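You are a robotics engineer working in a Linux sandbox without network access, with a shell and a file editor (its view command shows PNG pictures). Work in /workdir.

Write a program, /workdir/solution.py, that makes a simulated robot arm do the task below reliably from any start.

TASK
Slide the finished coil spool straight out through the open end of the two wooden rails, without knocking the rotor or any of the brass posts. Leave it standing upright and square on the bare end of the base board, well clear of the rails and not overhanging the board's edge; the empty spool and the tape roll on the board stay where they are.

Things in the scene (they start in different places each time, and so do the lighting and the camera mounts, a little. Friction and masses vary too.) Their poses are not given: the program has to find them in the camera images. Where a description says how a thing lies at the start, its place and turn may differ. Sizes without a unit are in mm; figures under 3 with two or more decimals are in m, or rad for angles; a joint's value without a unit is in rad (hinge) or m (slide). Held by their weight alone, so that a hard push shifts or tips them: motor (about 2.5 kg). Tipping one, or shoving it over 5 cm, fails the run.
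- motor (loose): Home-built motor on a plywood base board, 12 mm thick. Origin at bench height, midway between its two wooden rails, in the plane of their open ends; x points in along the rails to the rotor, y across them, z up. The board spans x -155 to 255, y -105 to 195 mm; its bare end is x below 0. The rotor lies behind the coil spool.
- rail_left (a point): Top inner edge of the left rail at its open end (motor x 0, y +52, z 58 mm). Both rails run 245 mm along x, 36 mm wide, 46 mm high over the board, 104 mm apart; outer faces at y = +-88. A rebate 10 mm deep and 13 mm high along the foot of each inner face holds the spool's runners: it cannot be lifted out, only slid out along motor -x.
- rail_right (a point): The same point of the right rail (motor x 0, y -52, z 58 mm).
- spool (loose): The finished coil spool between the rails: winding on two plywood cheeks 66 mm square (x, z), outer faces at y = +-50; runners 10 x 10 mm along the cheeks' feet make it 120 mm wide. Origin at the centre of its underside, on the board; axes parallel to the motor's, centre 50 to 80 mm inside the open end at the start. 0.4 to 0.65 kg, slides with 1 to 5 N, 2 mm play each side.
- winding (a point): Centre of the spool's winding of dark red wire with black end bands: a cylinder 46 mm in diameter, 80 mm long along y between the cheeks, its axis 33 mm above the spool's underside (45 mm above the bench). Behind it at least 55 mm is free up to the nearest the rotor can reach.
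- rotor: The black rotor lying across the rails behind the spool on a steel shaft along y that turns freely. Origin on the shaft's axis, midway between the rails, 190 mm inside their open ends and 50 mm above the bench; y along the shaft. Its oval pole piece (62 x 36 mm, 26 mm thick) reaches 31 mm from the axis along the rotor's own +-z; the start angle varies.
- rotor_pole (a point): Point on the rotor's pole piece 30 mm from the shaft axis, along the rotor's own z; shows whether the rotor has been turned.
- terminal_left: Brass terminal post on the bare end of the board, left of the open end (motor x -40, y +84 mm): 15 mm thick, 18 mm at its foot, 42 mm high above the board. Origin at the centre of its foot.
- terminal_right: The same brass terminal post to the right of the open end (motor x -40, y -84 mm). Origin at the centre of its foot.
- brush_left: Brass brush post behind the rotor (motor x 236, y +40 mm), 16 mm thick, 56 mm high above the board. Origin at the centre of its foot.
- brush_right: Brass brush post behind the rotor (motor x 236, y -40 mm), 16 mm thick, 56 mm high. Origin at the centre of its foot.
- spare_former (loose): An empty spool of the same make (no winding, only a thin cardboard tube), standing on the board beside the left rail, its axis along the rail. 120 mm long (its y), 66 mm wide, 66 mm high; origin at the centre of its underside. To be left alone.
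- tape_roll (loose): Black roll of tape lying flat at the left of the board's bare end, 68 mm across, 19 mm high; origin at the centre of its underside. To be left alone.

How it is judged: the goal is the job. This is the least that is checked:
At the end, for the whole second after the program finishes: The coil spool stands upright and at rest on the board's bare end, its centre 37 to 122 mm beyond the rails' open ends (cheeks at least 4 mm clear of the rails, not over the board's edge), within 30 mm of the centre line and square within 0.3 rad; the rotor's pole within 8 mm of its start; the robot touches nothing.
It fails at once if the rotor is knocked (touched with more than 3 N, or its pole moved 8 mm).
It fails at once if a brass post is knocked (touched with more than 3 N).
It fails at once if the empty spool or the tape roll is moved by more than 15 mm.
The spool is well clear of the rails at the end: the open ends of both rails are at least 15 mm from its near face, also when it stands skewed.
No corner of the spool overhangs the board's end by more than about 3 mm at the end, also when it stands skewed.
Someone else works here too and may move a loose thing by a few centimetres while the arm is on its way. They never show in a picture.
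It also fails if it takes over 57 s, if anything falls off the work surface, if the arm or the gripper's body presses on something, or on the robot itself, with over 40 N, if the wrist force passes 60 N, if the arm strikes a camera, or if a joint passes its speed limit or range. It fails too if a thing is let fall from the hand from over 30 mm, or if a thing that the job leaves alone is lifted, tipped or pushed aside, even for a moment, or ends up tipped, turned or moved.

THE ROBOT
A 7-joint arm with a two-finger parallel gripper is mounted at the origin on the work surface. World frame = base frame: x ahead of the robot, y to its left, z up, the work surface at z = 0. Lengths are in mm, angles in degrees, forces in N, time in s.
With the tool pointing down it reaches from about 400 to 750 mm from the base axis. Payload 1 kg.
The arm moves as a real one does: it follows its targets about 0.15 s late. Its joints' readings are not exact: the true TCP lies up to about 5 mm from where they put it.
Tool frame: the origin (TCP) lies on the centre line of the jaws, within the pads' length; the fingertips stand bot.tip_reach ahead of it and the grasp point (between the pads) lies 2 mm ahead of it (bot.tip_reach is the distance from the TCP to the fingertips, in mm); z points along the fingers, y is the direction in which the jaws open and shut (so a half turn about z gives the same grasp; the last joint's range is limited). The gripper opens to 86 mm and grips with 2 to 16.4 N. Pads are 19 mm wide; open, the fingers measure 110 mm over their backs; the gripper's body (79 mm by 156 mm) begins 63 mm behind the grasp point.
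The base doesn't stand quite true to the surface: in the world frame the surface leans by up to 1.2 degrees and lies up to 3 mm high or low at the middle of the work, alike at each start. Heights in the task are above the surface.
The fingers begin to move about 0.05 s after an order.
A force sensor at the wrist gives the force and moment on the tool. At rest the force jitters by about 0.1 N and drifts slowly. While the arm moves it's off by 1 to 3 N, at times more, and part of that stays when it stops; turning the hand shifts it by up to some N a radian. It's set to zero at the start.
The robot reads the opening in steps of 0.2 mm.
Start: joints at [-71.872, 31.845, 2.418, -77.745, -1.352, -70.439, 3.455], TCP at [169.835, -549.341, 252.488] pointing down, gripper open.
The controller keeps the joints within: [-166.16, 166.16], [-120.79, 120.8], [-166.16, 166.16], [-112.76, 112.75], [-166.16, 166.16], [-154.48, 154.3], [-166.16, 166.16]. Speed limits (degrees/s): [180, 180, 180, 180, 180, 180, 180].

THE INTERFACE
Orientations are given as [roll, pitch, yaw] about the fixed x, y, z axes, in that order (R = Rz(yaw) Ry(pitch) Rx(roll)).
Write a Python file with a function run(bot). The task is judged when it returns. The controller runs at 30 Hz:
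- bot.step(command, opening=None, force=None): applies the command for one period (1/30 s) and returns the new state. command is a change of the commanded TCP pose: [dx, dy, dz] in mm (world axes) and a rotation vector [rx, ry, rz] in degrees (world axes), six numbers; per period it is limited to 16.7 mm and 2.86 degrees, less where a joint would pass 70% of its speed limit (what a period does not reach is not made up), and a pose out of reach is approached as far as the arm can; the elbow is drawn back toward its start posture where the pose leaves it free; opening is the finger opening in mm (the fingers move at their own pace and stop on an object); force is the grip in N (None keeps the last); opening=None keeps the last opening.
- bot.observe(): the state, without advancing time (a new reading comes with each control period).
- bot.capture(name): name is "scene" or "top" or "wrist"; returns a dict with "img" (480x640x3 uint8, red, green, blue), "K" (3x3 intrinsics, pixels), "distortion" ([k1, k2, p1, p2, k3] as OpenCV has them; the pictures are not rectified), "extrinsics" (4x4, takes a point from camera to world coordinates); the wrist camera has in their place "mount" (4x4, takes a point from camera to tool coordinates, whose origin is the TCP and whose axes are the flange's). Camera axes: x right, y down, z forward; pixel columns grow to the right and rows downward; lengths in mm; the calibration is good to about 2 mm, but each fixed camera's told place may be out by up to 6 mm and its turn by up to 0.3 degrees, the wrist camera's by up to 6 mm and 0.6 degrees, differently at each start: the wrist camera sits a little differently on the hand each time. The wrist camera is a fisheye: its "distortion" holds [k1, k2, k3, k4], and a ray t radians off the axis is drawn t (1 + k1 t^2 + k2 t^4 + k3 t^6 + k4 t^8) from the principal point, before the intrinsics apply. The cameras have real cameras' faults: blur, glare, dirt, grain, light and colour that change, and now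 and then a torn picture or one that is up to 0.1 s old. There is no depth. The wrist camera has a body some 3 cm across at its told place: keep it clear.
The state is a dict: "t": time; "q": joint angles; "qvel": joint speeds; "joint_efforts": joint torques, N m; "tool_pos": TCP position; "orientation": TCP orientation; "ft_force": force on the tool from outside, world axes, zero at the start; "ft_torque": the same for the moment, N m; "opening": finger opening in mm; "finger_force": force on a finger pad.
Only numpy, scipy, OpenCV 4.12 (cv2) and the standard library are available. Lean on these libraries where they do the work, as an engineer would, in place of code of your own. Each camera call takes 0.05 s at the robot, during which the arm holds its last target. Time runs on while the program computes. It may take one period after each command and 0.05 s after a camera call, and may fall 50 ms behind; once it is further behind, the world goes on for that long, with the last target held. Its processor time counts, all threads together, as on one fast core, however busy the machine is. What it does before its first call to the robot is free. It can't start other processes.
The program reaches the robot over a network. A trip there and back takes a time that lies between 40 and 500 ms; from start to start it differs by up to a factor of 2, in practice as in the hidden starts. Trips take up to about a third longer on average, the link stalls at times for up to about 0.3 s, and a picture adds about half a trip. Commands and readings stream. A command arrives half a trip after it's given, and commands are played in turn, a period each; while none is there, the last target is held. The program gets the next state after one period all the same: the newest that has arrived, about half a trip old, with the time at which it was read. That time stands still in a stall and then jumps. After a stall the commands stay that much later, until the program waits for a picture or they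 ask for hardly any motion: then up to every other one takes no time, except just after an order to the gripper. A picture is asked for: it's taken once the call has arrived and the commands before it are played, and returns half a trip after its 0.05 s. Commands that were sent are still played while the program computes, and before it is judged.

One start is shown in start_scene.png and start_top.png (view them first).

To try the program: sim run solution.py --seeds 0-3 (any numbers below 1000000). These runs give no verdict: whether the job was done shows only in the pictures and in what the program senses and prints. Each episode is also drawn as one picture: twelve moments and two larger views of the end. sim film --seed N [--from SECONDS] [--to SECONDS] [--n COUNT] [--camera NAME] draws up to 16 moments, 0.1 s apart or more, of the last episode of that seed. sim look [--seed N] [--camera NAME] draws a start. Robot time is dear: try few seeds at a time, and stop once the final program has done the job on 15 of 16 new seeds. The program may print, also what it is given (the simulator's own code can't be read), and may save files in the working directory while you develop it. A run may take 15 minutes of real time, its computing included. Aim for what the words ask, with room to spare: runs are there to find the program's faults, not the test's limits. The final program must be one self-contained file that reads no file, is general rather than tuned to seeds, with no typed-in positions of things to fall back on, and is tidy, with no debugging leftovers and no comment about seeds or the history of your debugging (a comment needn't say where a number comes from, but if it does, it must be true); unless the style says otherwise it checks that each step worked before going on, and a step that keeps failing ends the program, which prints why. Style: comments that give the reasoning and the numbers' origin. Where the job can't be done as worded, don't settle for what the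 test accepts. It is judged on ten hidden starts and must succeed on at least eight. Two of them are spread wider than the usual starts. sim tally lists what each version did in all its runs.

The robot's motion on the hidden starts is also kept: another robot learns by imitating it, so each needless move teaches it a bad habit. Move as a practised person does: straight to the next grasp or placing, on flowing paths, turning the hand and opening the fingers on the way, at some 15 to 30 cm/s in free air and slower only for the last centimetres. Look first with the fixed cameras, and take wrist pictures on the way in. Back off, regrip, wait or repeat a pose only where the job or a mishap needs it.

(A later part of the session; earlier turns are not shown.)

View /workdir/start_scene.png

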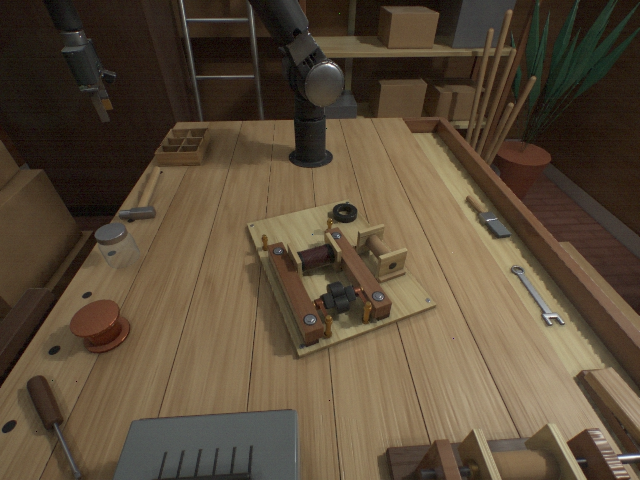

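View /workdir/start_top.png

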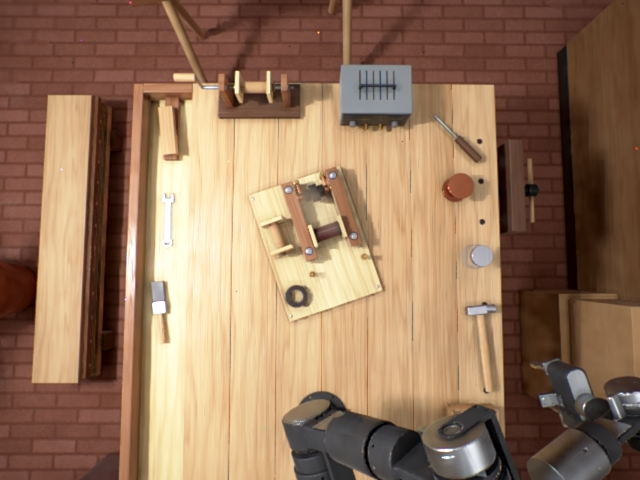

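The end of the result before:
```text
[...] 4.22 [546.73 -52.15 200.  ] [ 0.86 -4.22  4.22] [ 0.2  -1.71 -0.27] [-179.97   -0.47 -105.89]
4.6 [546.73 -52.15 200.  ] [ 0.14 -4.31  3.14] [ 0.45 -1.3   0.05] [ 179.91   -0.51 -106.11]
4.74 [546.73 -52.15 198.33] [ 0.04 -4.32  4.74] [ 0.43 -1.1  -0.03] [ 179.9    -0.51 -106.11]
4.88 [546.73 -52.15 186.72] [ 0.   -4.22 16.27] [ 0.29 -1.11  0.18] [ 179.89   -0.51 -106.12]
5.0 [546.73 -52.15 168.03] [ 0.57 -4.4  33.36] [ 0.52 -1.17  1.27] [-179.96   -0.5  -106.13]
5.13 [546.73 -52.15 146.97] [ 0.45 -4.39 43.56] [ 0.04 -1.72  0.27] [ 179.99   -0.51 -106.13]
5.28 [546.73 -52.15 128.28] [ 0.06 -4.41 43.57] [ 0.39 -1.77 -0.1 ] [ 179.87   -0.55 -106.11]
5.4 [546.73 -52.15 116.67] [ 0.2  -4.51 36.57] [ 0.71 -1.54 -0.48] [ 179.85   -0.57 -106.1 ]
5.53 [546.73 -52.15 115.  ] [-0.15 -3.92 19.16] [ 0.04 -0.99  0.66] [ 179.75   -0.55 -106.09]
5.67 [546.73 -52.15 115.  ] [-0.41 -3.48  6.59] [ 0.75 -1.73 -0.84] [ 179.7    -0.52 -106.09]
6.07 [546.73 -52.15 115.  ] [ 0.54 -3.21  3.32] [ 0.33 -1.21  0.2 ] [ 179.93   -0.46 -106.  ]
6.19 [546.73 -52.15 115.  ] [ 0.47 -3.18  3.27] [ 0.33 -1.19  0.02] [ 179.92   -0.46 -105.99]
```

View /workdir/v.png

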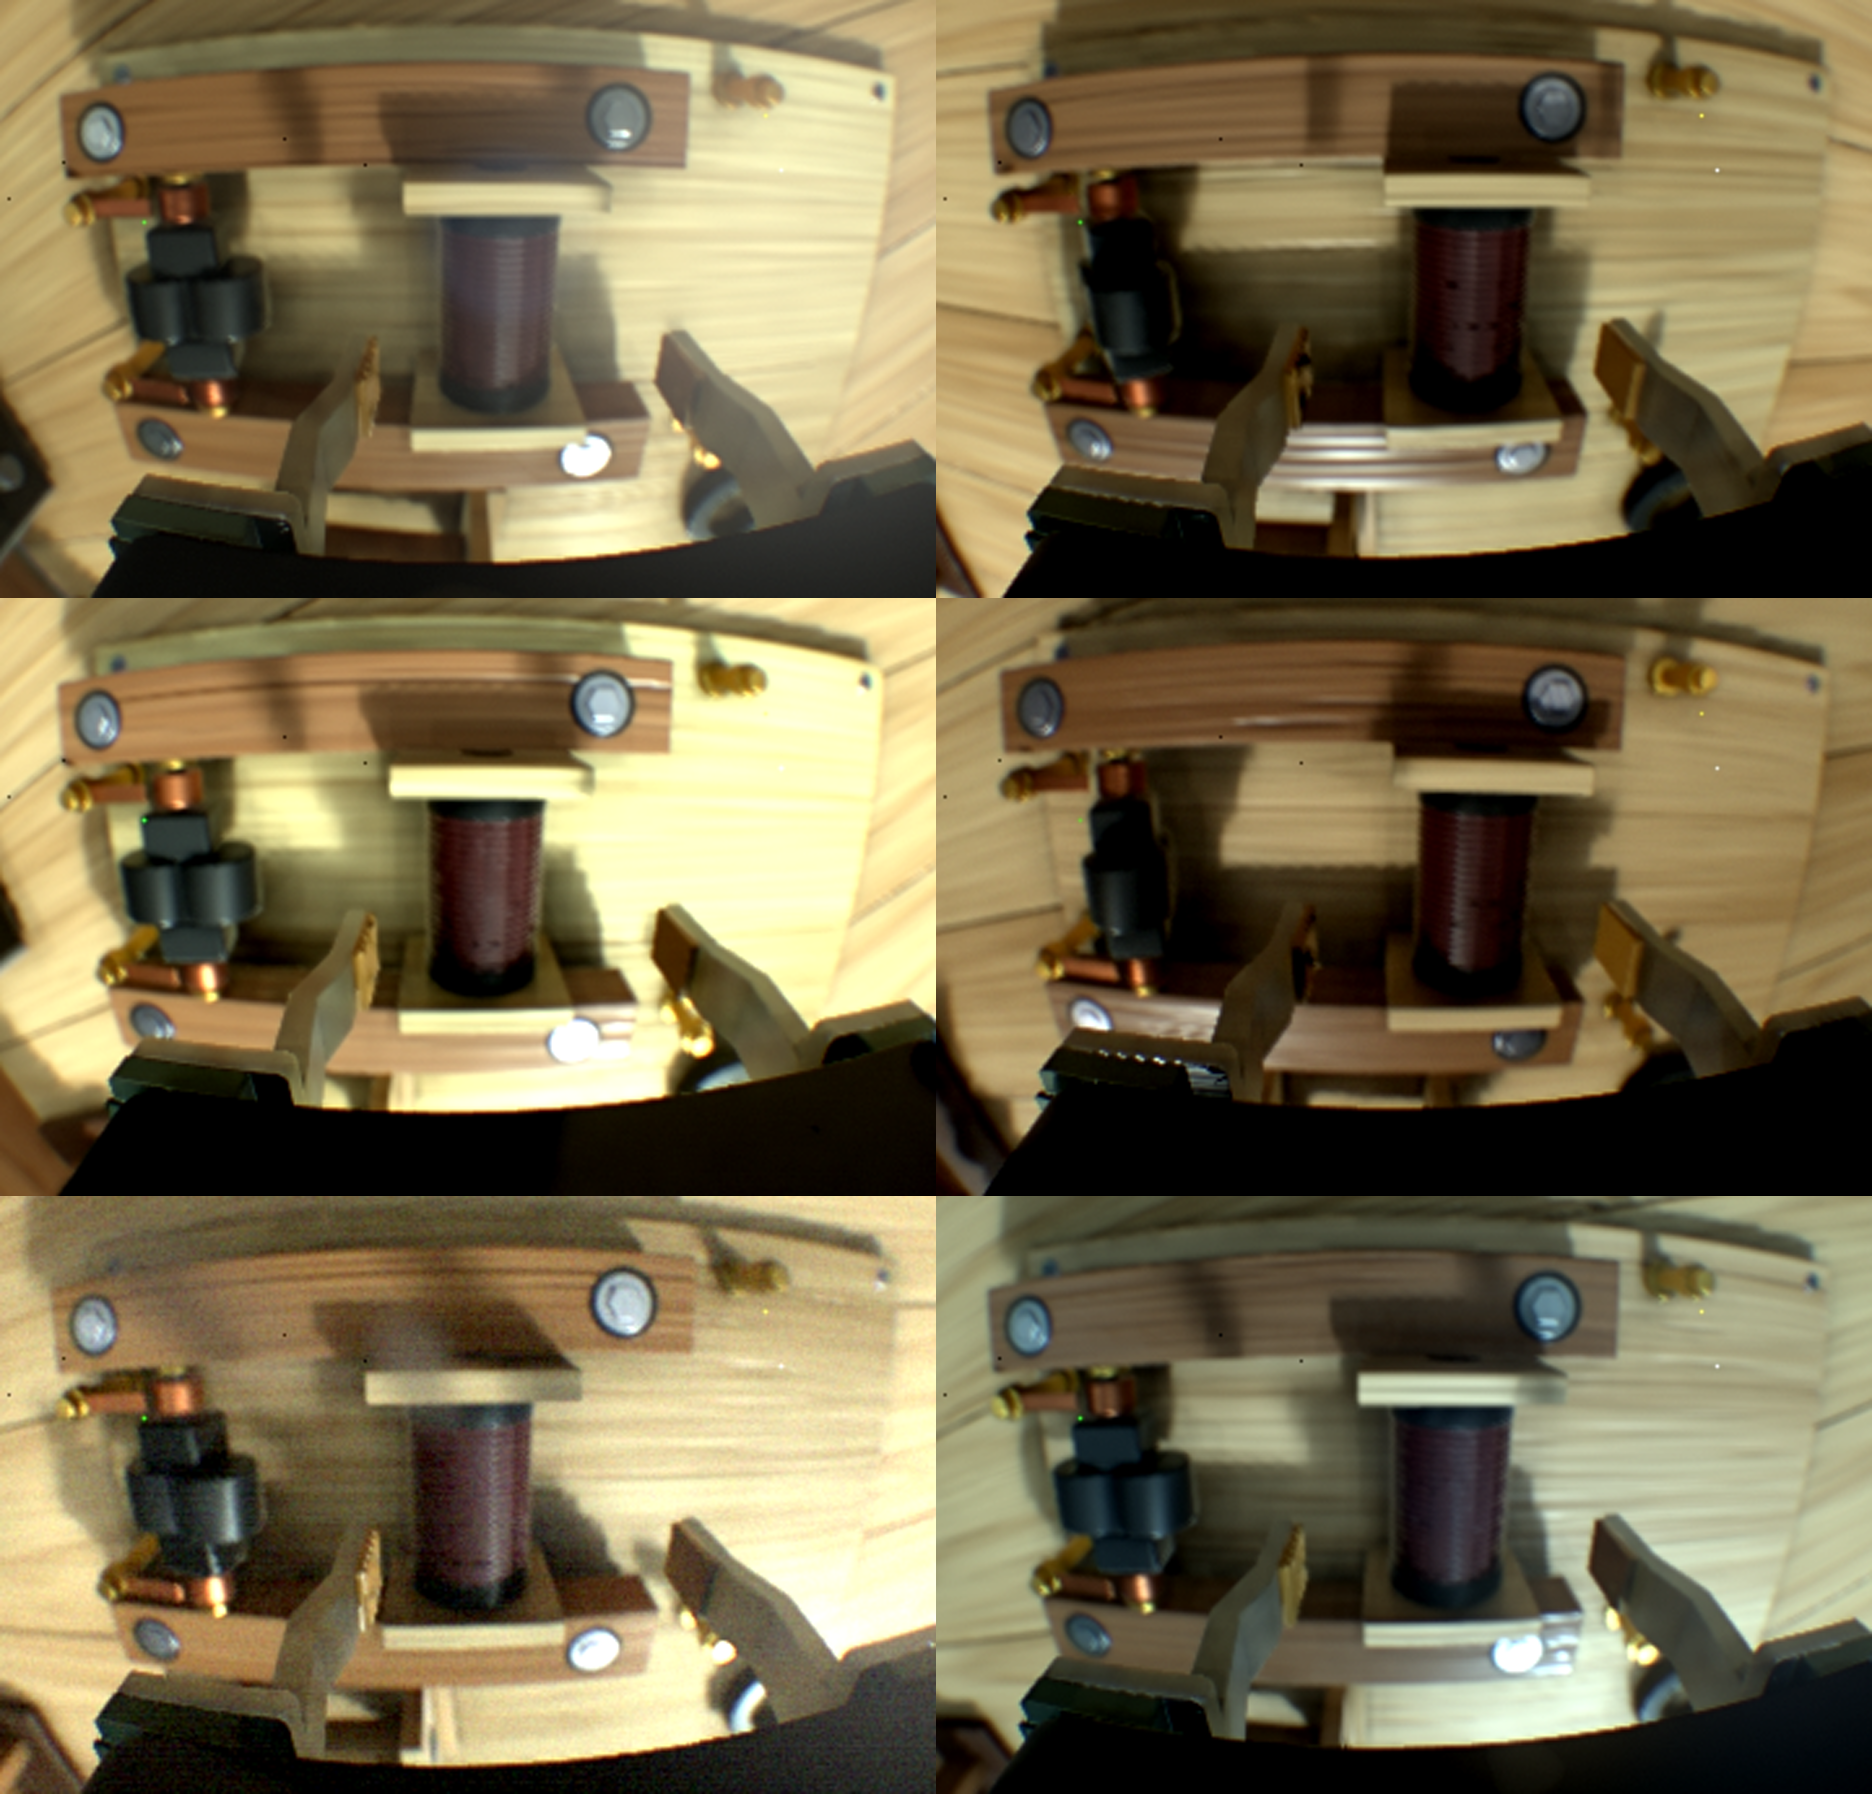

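```bash
cd /workdir; cat > vis.py <<'E'
import numpy as np
import cv2
from scipy.ndimage import map_coordinates
from scipy.optimize import least_squares
from scipy.spatial.transform import Rotation as Rot

cv2.setNumThreads(1)   # processor time of all threads is charged, so more of them gain nothing

# ---------------------------------------------------------------------------------------------
# Geometry in the motor's frame (mm), from the task's description unless said otherwise.
# ---------------------------------------------------------------------------------------------
BOARD_TOP, BOARD_END = 12.0, -155.0
RAIL_LEN, RAIL_IN, RAIL_OUT, RAIL_TOP, REBATE_TOP = 245.0, 52.0, 88.0, 58.0, 25.0
CHEEK_HALF, CHEEK_IN, CHEEK_OUT, CHEEK_TOP = 33.0, 40.0, 50.0, 78.0
RUNNER_OUT = 60.0
WINDING_R, WINDING_Z = 23.0, 45.0
ROTOR_X, ROTOR_Z, ROTOR_REACH = 190.0, 50.0, 31.0
SPOOL_USUAL_X = 65.0              # middle of the 50 to 80 mm where the spool starts
# The four grey screws on the rail tops were measured in the camera pictures.
SCREW_X, SCREW_Y, SCREW_R = (27.0, 218.0), 70.0, 12.0


def transform(rotation, position):
    T = np.eye(4)
    T[:3, :3], T[:3, 3] = rotation.as_matrix(), position
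    return T


def apply(T, points):
    return points @ T[:3, :3].T + T[:3, 3]


# A layout is a vector of nine: the motor's place in the world (x, y, z), its roll, pitch and yaw,
# and the spool's x, y and yaw in the motor's frame.
X, Y, Z, ROLL, PITCH, YAW, SPOOL_X, SPOOL_Y, SPOOL_YAW = range(9)


def motor_pose(layout):
    return transform(Rot.from_euler("xyz", layout[ROLL:YAW + 1]), layout[:3])


def spool_pose(layout):
    """The spool's frame in the world, with its origin at bench height like the motor's."""
    on_board = transform(Rot.from_euler("z", layout[SPOOL_YAW]), [layout[SPOOL_X], layout[SPOOL_Y], 0])
    return motor_pose(layout) @ on_board


# ---------------------------------------------------------------------------------------------
# Pictures
# ---------------------------------------------------------------------------------------------
RED, BLUE, BRIGHT = range(3)


class View:
    """A picture with its camera's pose and lens, as three channels of logarithms.

    Ratios of colours hardly change in shadow, and differences of logarithms do not depend on
    exposure or white balance.  The 12 added keeps the grain of dark pixels from dominating.
    """

    def __init__(self, shot, tool=None):
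        self.tool = tool
        self.K = np.array(shot["K"], float)
        self.lens = np.array(shot["distortion"], float)
        self.pose = np.array(shot["extrinsics"]) if tool is None else tool @ np.array(shot["mount"])
        log = np.log(cv2.GaussianBlur(shot["img"].astype(np.float32), (0, 0), 0.8) + 12)
        self.channels = np.stack([log[..., 0] - log[..., 1], log[..., 2] - log[..., 0], log[..., 1]])

    def project(self, points):
        seen = (points.reshape(1, -1, 3) - self.pose[:3, 3]) @ self.pose[:3, :3]
        model = cv2 if self.tool is None else cv2.fisheye
        pixels = model.projectPoints(seen, np.zeros(3), np.zeros(3), self.K, self.lens)[0]
        return pixels.reshape(points.shape[:-1] + (2,))

    def sample(self, channel, pixels):
        channel = np.broadcast_to(channel, pixels.shape[:-1])
        return map_coordinates(self.channels, [channel, pixels[..., 1], pixels[..., 0]],
                               order=1, mode="nearest")


# ---------------------------------------------------------------------------------------------
# Coarse search: the motor's pattern, seen from above, in a map of the plane of the rail tops
# ---------------------------------------------------------------------------------------------
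CELL = 4.0        # mm; about one pixel of the fixed cameras
HALF = 40         # cells; the pattern fits in this radius at any turn
YAWS = np.radians(np.arange(-88, 89, 4.0))   # the open end faces the robot's side of the bench


def pattern(yaw):
    """Red rails and winding, blue-grey screws and rotor, dark rotor and winding, per channel."""
    u = (np.arange(4 * HALF + 2) - 2 * HALF - 0.5) * CELL / 2      # drawn at twice the resolution
    wx, wy = np.meshgrid(u, u, indexing="ij")
    x = np.cos(yaw) * wx + np.sin(yaw) * wy + RAIL_LEN / 2
    y = np.abs(np.cos(yaw) * wy - np.sin(yaw) * wx)
    board = (x > -15) & (x < RAIL_LEN + 10) & (y < RAIL_OUT + 15)
    screw = 1.0 * (np.minimum(*[np.hypot(x - sx, y - SCREW_Y) for sx in SCREW_X]) < SCREW_R)
    rail = ((x > 0) & (x < RAIL_LEN) & (y > RAIL_IN) & (y < RAIL_OUT)) - screw
    rotor = 1.0 * ((abs(x - ROTOR_X) < 20) & (y < 30))
    winding = 1.0 * ((abs(x - SPOOL_USUAL_X) < WINDING_R) & (y < CHEEK_IN))
    layers = (rail + 0.7 * winding - 0.5 * (rotor + screw), screw + 0.6 * rotor, -rotor - winding - 0.3 * rail)
    return [cv2.resize(((a - a[board].mean()) * board).astype(np.float32), None, fx=0.5, fy=0.5,
                       interpolation=cv2.INTER_AREA) for a in layers]


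PATTERNS = [pattern(yaw) for yaw in YAWS]


def search_motor(views, centre, reach, turns):
    """Best layout with the rails' middle within reach of centre, and its correlation (1 at most)."""
    steps = [np.arange(-n, n + 1) * CELL for n in np.rint(np.divide(reach, CELL)) + HALF]
    xs, ys = centre[0] + steps[0], centre[1] + steps[1]
    grid = np.stack(np.broadcast_arrays(xs[:, None], ys[None], RAIL_TOP), -1)
    maps = 0
    for view in views:
        pixels = view.project(grid).astype(np.float32)
        maps = maps + np.array([cv2.remap(c, pixels, None, cv2.INTER_LINEAR, borderMode=cv2.BORDER_REPLICATE)
                                for c in view.channels])
    scores = np.array([np.mean([cv2.matchTemplate(m, p, cv2.TM_CCOEFF_NORMED)
                                for m, p in zip(maps, PATTERNS[k])], 0) for k in turns])
    k, i, j = np.unravel_index(scores.argmax(), scores.shape)
    layout = np.zeros(9)
    layout[YAW], layout[SPOOL_X] = YAWS[turns[k]], SPOOL_USUAL_X
    layout[X] = xs[i + HALF] - RAIL_LEN / 2 * np.cos(layout[YAW])
    layout[Y] = ys[j + HALF] - RAIL_LEN / 2 * np.sin(layout[YAW])
    return layout, scores.max()


# ---------------------------------------------------------------------------------------------
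# Fine fit: the outlines of rails, screws and spool are pulled onto the picture's edges
# ---------------------------------------------------------------------------------------------
def both_sides(x0, x1, y0, y1, z0, z1):
    return [np.array([[x0, y0, z0], [x1, y1, z1]]), np.array([[x0, -y1, z0], [x1, -y0, z1]])]


RAILS = both_sides(0, RAIL_LEN, RAIL_IN, RAIL_OUT, REBATE_TOP, RAIL_TOP)
CHEEKS = both_sides(-CHEEK_HALF, CHEEK_HALF, CHEEK_IN, CHEEK_OUT, BOARD_TOP, CHEEK_TOP)
ROTOR = np.array([[ROTOR_X - 20, -RAIL_IN, ROTOR_Z - 20], [ROTOR_X + 20, RAIL_IN, ROTOR_Z + 20]])
# Fingers and body in the tool frame, padded by the 6 mm that the wrist camera may be out.
HAND = both_sides(-16, 16, 32, 62, -65, 20) + [np.array([[-46, -84, -110], [46, 84, -52]])]

# An outline point is a row: position, tangent, direction into the part, the channel in which it
# shows, and the step expected in that channel on going in (typical of the pictures).
RAIL_STEP, SCREW_STEP, WINDING_STEP, CHEEK_STEP = (RED, 0.2), (RED, -0.3), (BRIGHT, -0.8), (BRIGHT, 0.8)


def line(a, b, inward, step, spacing):
    a, b = np.array(a, float), np.array(b, float)
    length = np.linalg.norm(b - a)
    n = max(2, int(length / spacing))
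    return [np.r_[a + (b - a) * (i + 0.5) / n, (b - a) / length, inward, step] for i in range(n)]


def motor_outline(eye):
    """Outline of rails and screws for an eye given in the motor's frame."""
    rows = []
    for lo, hi in RAILS:
        for across in (0, 1):
            along = 1 - across
            for side, face in ((-1, lo), (1, hi)):
                a, b, inward = lo.copy(), hi.copy(), -side * np.eye(3)[across]
                a[across] = b[across] = face[across]
                # A side face in view has the top's colour, so there the outline is its lower edge.
                # Only the edge over the rebate is used: the others lie in the rail's own shadow.
                if side * (eye[across] - face[across]) < 0:
                    a[2] = b[2] = RAIL_TOP
                elif across == 1 and abs(face[1]) == RAIL_IN:
                    a[2] = b[2] = REBATE_TOP
                    inward = inward + [0, 0, 1]
                else:
                    continue
                rows += line(a, b, inward, RAIL_STEP, 8 if along == 0 else 5)
    for x in SCREW_X:
        for y in (-SCREW_Y, SCREW_Y):
            for angle in np.arange(12) * np.pi / 6:
                out = np.array([np.cos(angle), np.sin(angle), 0])
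                rows.append(np.r_[[x, y, RAIL_TOP] + SCREW_R * out, -out[1], out[0], 0, -out, SCREW_STEP])
    return np.array(rows)


def spool_outline(eye):
    """Outline of winding and cheek tops for an eye given in the spool's frame."""
    rows = []
    bearing = np.arctan2(eye[2] - WINDING_Z, eye[0])
    grazing = np.arccos(WINDING_R / np.hypot(eye[2] - WINDING_Z, eye[0]))
    for angle in (bearing - grazing, bearing + grazing):
        out = np.array([np.cos(angle), 0, np.sin(angle)])
        middle, half = [0, 0, WINDING_Z] + WINDING_R * out, np.array([0, CHEEK_IN - 2, 0])
        rows += line(middle - half, middle + half, -out, WINDING_STEP, 4)
    for side in (-1, 1):
        # Where the eye looks over a cheek's top, the pale top stands against the dark winding
        # (inner edge) or against the rail or a shaded face (outer edge).
        for y, inward, x in ((CHEEK_IN, 1, WINDING_R - 4), (CHEEK_OUT, -1, CHEEK_HALF - 4)):
            rows += line([-x, side * y, CHEEK_TOP], [x, side * y, CHEEK_TOP], [0, side * inward, 0],
                         (BRIGHT, CHEEK_STEP[1] * (1 if inward > 0 else 0.5)), 6)
    return np.array(rows)


def hidden(points, eye, frame, boxes):
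    """Which world points lie behind one of the boxes, given in that frame (slab test)."""
    back = np.linalg.inv(frame)
    points, eye = apply(back, points), apply(back, eye)
    ray = eye - points + 1e-9
    t = (np.array(boxes)[:, :, None] + np.array([0.5, -0.5])[:, None, None] - points) / ray
    enter, leave = t.min(1).max(-1), t.max(1).min(-1)
    return ((enter < leave) & (leave > 0) & (enter < 1)).any(0)


class Outline:
    """The outline points that a view should show for a layout, with their normals in the picture."""

    def __init__(self, view, layout):
        self.view = view
        eye, motor, spool = view.pose[:3, 3], motor_pose(layout), spool_pose(layout)
        parts = [motor_outline(apply(np.linalg.inv(motor), eye)), spool_outline(apply(np.linalg.inv(spool), eye))]
        self.rows = np.vstack(parts)
        self.on_spool = np.arange(len(self.rows)) >= len(parts[0])
        points = self.points(layout)
        covered = hidden(points, eye, motor, RAILS + [ROTOR]) | hidden(points, eye, spool, CHEEKS)
        if view.tool is not None:
            covered |= hidden(points, eye, view.tool, HAND)
        self.rows, self.on_spool = self.rows[~covered], self.on_spool[~covered]

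        pixels = self.pixels(layout)
        tangent = self.pixels(layout, self.rows[:, 3:6]) - pixels
        normal = tangent[:, ::-1] * [1, -1] / np.linalg.norm(tangent, axis=1, keepdims=True)
        inward = self.pixels(layout, self.rows[:, 6:9]) - pixels
        self.normal = normal * np.sign((normal * inward).sum(1, keepdims=True))

    def points(self, layout, shift=0):
        local = self.rows[:, :3] + shift
        return np.where(self.on_spool[:, None], apply(spool_pose(layout), local), apply(motor_pose(layout), local))

    def pixels(self, layout, shift=0):
        return self.view.project(self.points(layout, shift))

    def contrast(self, pixels):
        """Step across the outline at these pixels (..., point, 2), as a share of the expected one."""
        inside, outside = (self.view.sample(self.rows[:, 9], pixels + d * self.normal) for d in (1.5, -1.5))
        return (inside - outside) / self.rows[:, 10]

    def find_edges(self, layout, reach):
        """Look up to reach pixels along each normal for the edge, preferring a near one."""
        pixels = self.pixels(layout)
        offsets = np.arange(-reach, reach + 0.1, 0.25)
        contrast = self.contrast(pixels + offsets[:, None, None] * self.normal)
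        peak = np.zeros_like(contrast)
        peak[1:-1] = contrast[1:-1] * (contrast[1:-1] >= np.maximum(contrast[:-2], contrast[2:]))
        best = (peak * (1 - 0.5 * (offsets[:, None] / reach) ** 2)).argmax(0)
        strength = peak[best, np.arange(len(best))]
        self.edges = pixels + offsets[best, None] * self.normal
        self.weight = np.clip(2 * strength - 0.3, 0, 1)       # faint steps are wood grain or noise

    def misses(self, layout):
        return ((self.pixels(layout) - self.edges) * self.normal).sum(1)


def search_spool(views, layout, lo, hi):
    """Slide the spool's outline from lo to hi along the rails to where it shows best."""
    xs = np.arange(lo, hi, 2.0)
    scores = 0
    for view in views:
        outline = Outline(view, layout)
        shifts = (xs - layout[SPOOL_X])[:, None, None] * motor_pose(layout)[:3, 0]
        contrast = outline.contrast(view.project(outline.points(layout) + shifts))
        scores = scores + np.clip(contrast[:, outline.on_spool], -0.5, 1).sum(1)
    layout = layout.copy()
    layout[SPOOL_X] = xs[scores.argmax()]
    return layout


# How far each figure of a layout is expected to lie from the fit's first guess.  Height and tilt
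# are tied to the bench (3 mm, 1.2 degrees, plus the cameras' errors), the spool to its 2 mm play.
SPREAD_IN_RAILS = np.array([30, 30, 5, 0.012, 0.012, 0.2, 30, 1.5, 0.02])
SPREAD_FREE = np.r_[SPREAD_IN_RAILS[:SPOOL_Y], 30, 0.3]


def fit(views, guess, spread, reaches):
    """Refine a layout.  Also returns the shares of motor and spool outline that lie on edges."""
    layout = guess
    for reach in reaches:
        outlines = [Outline(view, layout) for view in views]
        for outline in outlines:
            outline.find_edges(layout, reach)

        def residuals(step):
            misses = np.concatenate([o.weight * o.misses(guess + step * spread) for o in outlines])
            return np.r_[np.arcsinh(misses / (0.25 * reach)) * 0.25 * reach, step]

        layout = guess + spread * least_squares(residuals, (layout - guess) / spread, max_nfev=4).x
    good = np.concatenate([(abs(o.misses(layout)) < 1.5) & (o.weight > 0.2) for o in outlines])
    on_spool = np.concatenate([o.on_spool for o in outlines])
    return layout, good[~on_spool].mean(), good[on_spool].mean()
E
cat > t.py <<'E'
from vis import *
import pickle,glob,time
np.set_printoptions(suppress=True,precision=1,linewidth=160,floatmode='fixed')
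def show(l): l=l.copy(); l[[3,4,5,8]]*=57.3; return l
def draw(shot,v,l,k=3):
    o=Outline(v,l); o.find_edges(l,2); p=o.pixels(l); c=p.mean(0).astype(int)
    h=(110,160) if v.tool is not None else (55,80); k=3 if v.tool is not None else 6
    im=cv2.resize(cv2.getRectSubPix(shot['img'],(2*h[1]+1,2*h[0]+1),tuple(map(float,c)))[:-1,:-1],None,fx=k,fy=k,interpolation=cv2.INTER_CUBIC)
    for q,w,m in zip(p,o.weight,o.misses(l)):
        cv2.circle(im,tuple(((q-c+[h[1],h[0]]+.5)*k).astype(int)),2,(0,255,0) if w>.2 and abs(m)<1.5 else (255,0,255),-1)
    return im
ims=[]
for f in sorted(glob.glob('data/w_*')):
    d=pickle.load(open(f,'rb')); print(f); row=[]
    t=time.time(); vs=[View(d['top']),View(d['scene'])]
    l0,sc=search_motor(vs,(620,0),(200,320),np.arange(len(YAWS))); print(' coarse',show(l0),round(sc,2),round(time.time()-t,2))
    for v,n in zip(vs,('top','scene')):
        t=time.time(); l=search_spool([v],l0,20,120); l,a,b=fit([v],l,SPREAD_IN_RAILS,(5,3,2)); print(' %-6s'%n,show(l),round(a,2),round(b,2),round(time.time()-t,2)); row.append(draw(d[n],v,l))
    l=search_spool(vs,l0,20,120); l,a,b=fit(vs,l,SPREAD_IN_RAILS,(5,3,2));print(' both  ',show(l),round(a,2),round(b,2))
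    for w,T in d['w']:
        t=time.time(); v=View(w,T)
        l1,sc=search_motor([v],apply(motor_pose(l0),np.array([122.5,0,0])),(60,60),np.nonzero(abs(YAWS-l0[YAW])<.3)[0])
        l=search_spool([v],l1,20,120); l,a,b=fit([v],l,SPREAD_IN_RAILS,(8,4,2)); print(' wrist ',show(l),round(a,2),round(b,2),round(sc,2),round(time.time()-t,2))
    row.append(draw(w,v,l)); ims.append(np.hstack(row))
cv2.imwrite('v.png',np.vstack(ims[:3])[...,::-1]);cv2.imwrite('v2.png',np.vstack(ims[3:6])[...,::-1])
E
OMP_NUM_THREADS=1 python t.py
```

View /workdir/v.png

```text
data/w_1799216374408.pkl
 coarse [500.1 -66.2   0.0   0.0   0.0 -24.0  65.0   0.0   0.0] 0.53 0.14
 top    [499.0 -68.4  -0.1  -0.2  -0.1 -23.5  68.5   0.6   0.1] 0.72 0.99 0.05
 scene  [495.5 -66.0   4.0  -0.2   0.6 -23.8  66.3  -0.4  -0.3] 0.82 0.55 0.05
 both   [497.6 -66.7   6.0  -0.2   0.3 -23.6  67.9   0.2   0.0] 0.75 0.74
 wrist  [499.9 -64.4  -0.3  -0.1  -0.1 -23.9  68.5   0.7   0.1] 0.82 0.61 0.35 0.07
 wrist  [499.9 -65.1   0.5  -0.0  -0.1 -24.1  69.0   0.7  -0.3] 0.8 0.76 0.3 0.08
data/w_1799216374473.pkl
 coarse [481.8 -60.5   0.0   0.0   0.0   4.0  65.0   0.0   0.0] 0.43 0.13
 top    [483.5 -66.1  -1.2  -0.1   0.0   4.8  52.5   0.8  -0.0] 0.56 0.99 0.06
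 scene  [485.6 -61.7   2.9  -0.3   0.6   4.9  52.6   0.6   0.1] 0.78 0.69 0.06
 both   [482.9 -62.3   0.8  -0.2   0.8   5.0  52.5   0.1  -0.1] 0.58 0.77
 wrist  [485.8 -62.7   2.1  -0.1  -0.1   4.3  50.0   0.4  -0.0] 0.78 0.55 0.31 0.08
 wrist  [ 493.9 -107.6   -7.4    0.0    0.3   16.2   49.5   -0.6   -0.7] 0.2 0.35 0.24 0.07
data/w_1799216375552.pkl
 coarse [564.1  25.8   0.0   0.0   0.0 -24.0  65.0   0.0   0.0] 0.54 0.1
 top    [561.4  25.9  -1.7  -0.0   0.0 -23.9  67.8   0.5  -0.0] 0.66 1.0 0.05
 scene  [563.8  25.4   8.0  -0.3   0.8 -24.1  67.8   1.4  -0.2] 0.87 0.54 0.05
 both   [560.9  25.7   5.2  -0.5   0.9 -24.2  67.7   0.5  -0.1] 0.76 0.74
 wrist  [568.7  23.3  -3.6   0.1   0.1 -23.9  70.3   0.5  -0.3] 0.82 0.58 0.39 0.06
 wrist  [567.1  20.8  -4.4   0.1  -0.2 -24.1  64.6   0.6  -0.3] 0.85 0.47 0.29 0.07
data/w_1799216376916.pkl
 coarse [484.2  17.5   0.0   0.0   0.0 -12.0  65.0   0.0   0.0] 0.51 0.12
 top    [486.9  17.8   0.2  -0.0   0.1 -12.7  50.4   0.6  -0.2] 0.86 0.97 0.07
 scene  [488.2  15.4   4.5  -0.3   0.8 -12.2  50.4   0.6  -0.1] 0.8 0.71 0.07
 both   [486.3  16.3   3.2  -0.2   1.1 -12.3  50.0   0.9  -0.3] 0.81 0.83
 wrist  [485.7  12.2  -2.8  -0.1   0.2 -12.7  49.8   1.0  -0.3] 0.78 0.48 0.31 0.09
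 wrist  [486.1  12.5  -1.2  -0.0   0.2 -12.8  49.7   0.8  -0.1] 0.78 0.44 0.23 0.09
data/w_1799216386743.pkl
 coarse [498.7 -79.0   0.0   0.0   0.0  -8.0  65.0   0.0   0.0] 0.44 0.13
 top    [495.6 -82.2   1.4  -0.3  -0.1  -7.4  79.0   0.6   0.1] 0.56 0.99 0.06
 scene  [498.9 -82.8   7.2  -0.2   0.6  -6.9  79.1   1.2  -0.2] 0.86 0.65 0.06
 both   [495.4 -82.9   4.4  -0.3   0.8  -7.1  78.6   1.2  -0.1] 0.67 0.82
 wrist  [496.6 -82.4   5.4  -0.2  -0.3  -7.6  80.6   0.8   0.4] 0.66 0.62 0.32 0.09
 wrist  [495.7 -82.6   5.6  -0.2  -0.3  -7.3  80.8   0.9   0.3] 0.73 0.77 0.26 0.09
data/w_1799216388186.pkl
 coarse [482.2 -34.2   0.0   0.0   0.0 -16.0  65.0   0.0   0.0] 0.55 0.12
 top    [483.3 -36.4   1.1  -0.1  -0.1 -15.6  58.2   0.4   0.1] 0.72 0.96 0.06
 scene  [484.9 -31.5   6.3  -0.3   0.7 -16.0  58.8   0.9  -0.1] 0.81 0.6 0.05
 both   [482.3 -34.0   3.7  -0.5   0.8 -15.6  57.9   0.4   0.1] 0.69 0.68
 wrist  [488.0 -36.3   1.7  -0.1   0.0 -15.9  55.5   1.3  -0.1] 0.8 0.65 0.43 0.09
 wrist  [487.8 -36.4   1.6  -0.1  -0.2 -15.8  59.9   1.2  -0.1] 0.78 0.63 0.32 0.07
```

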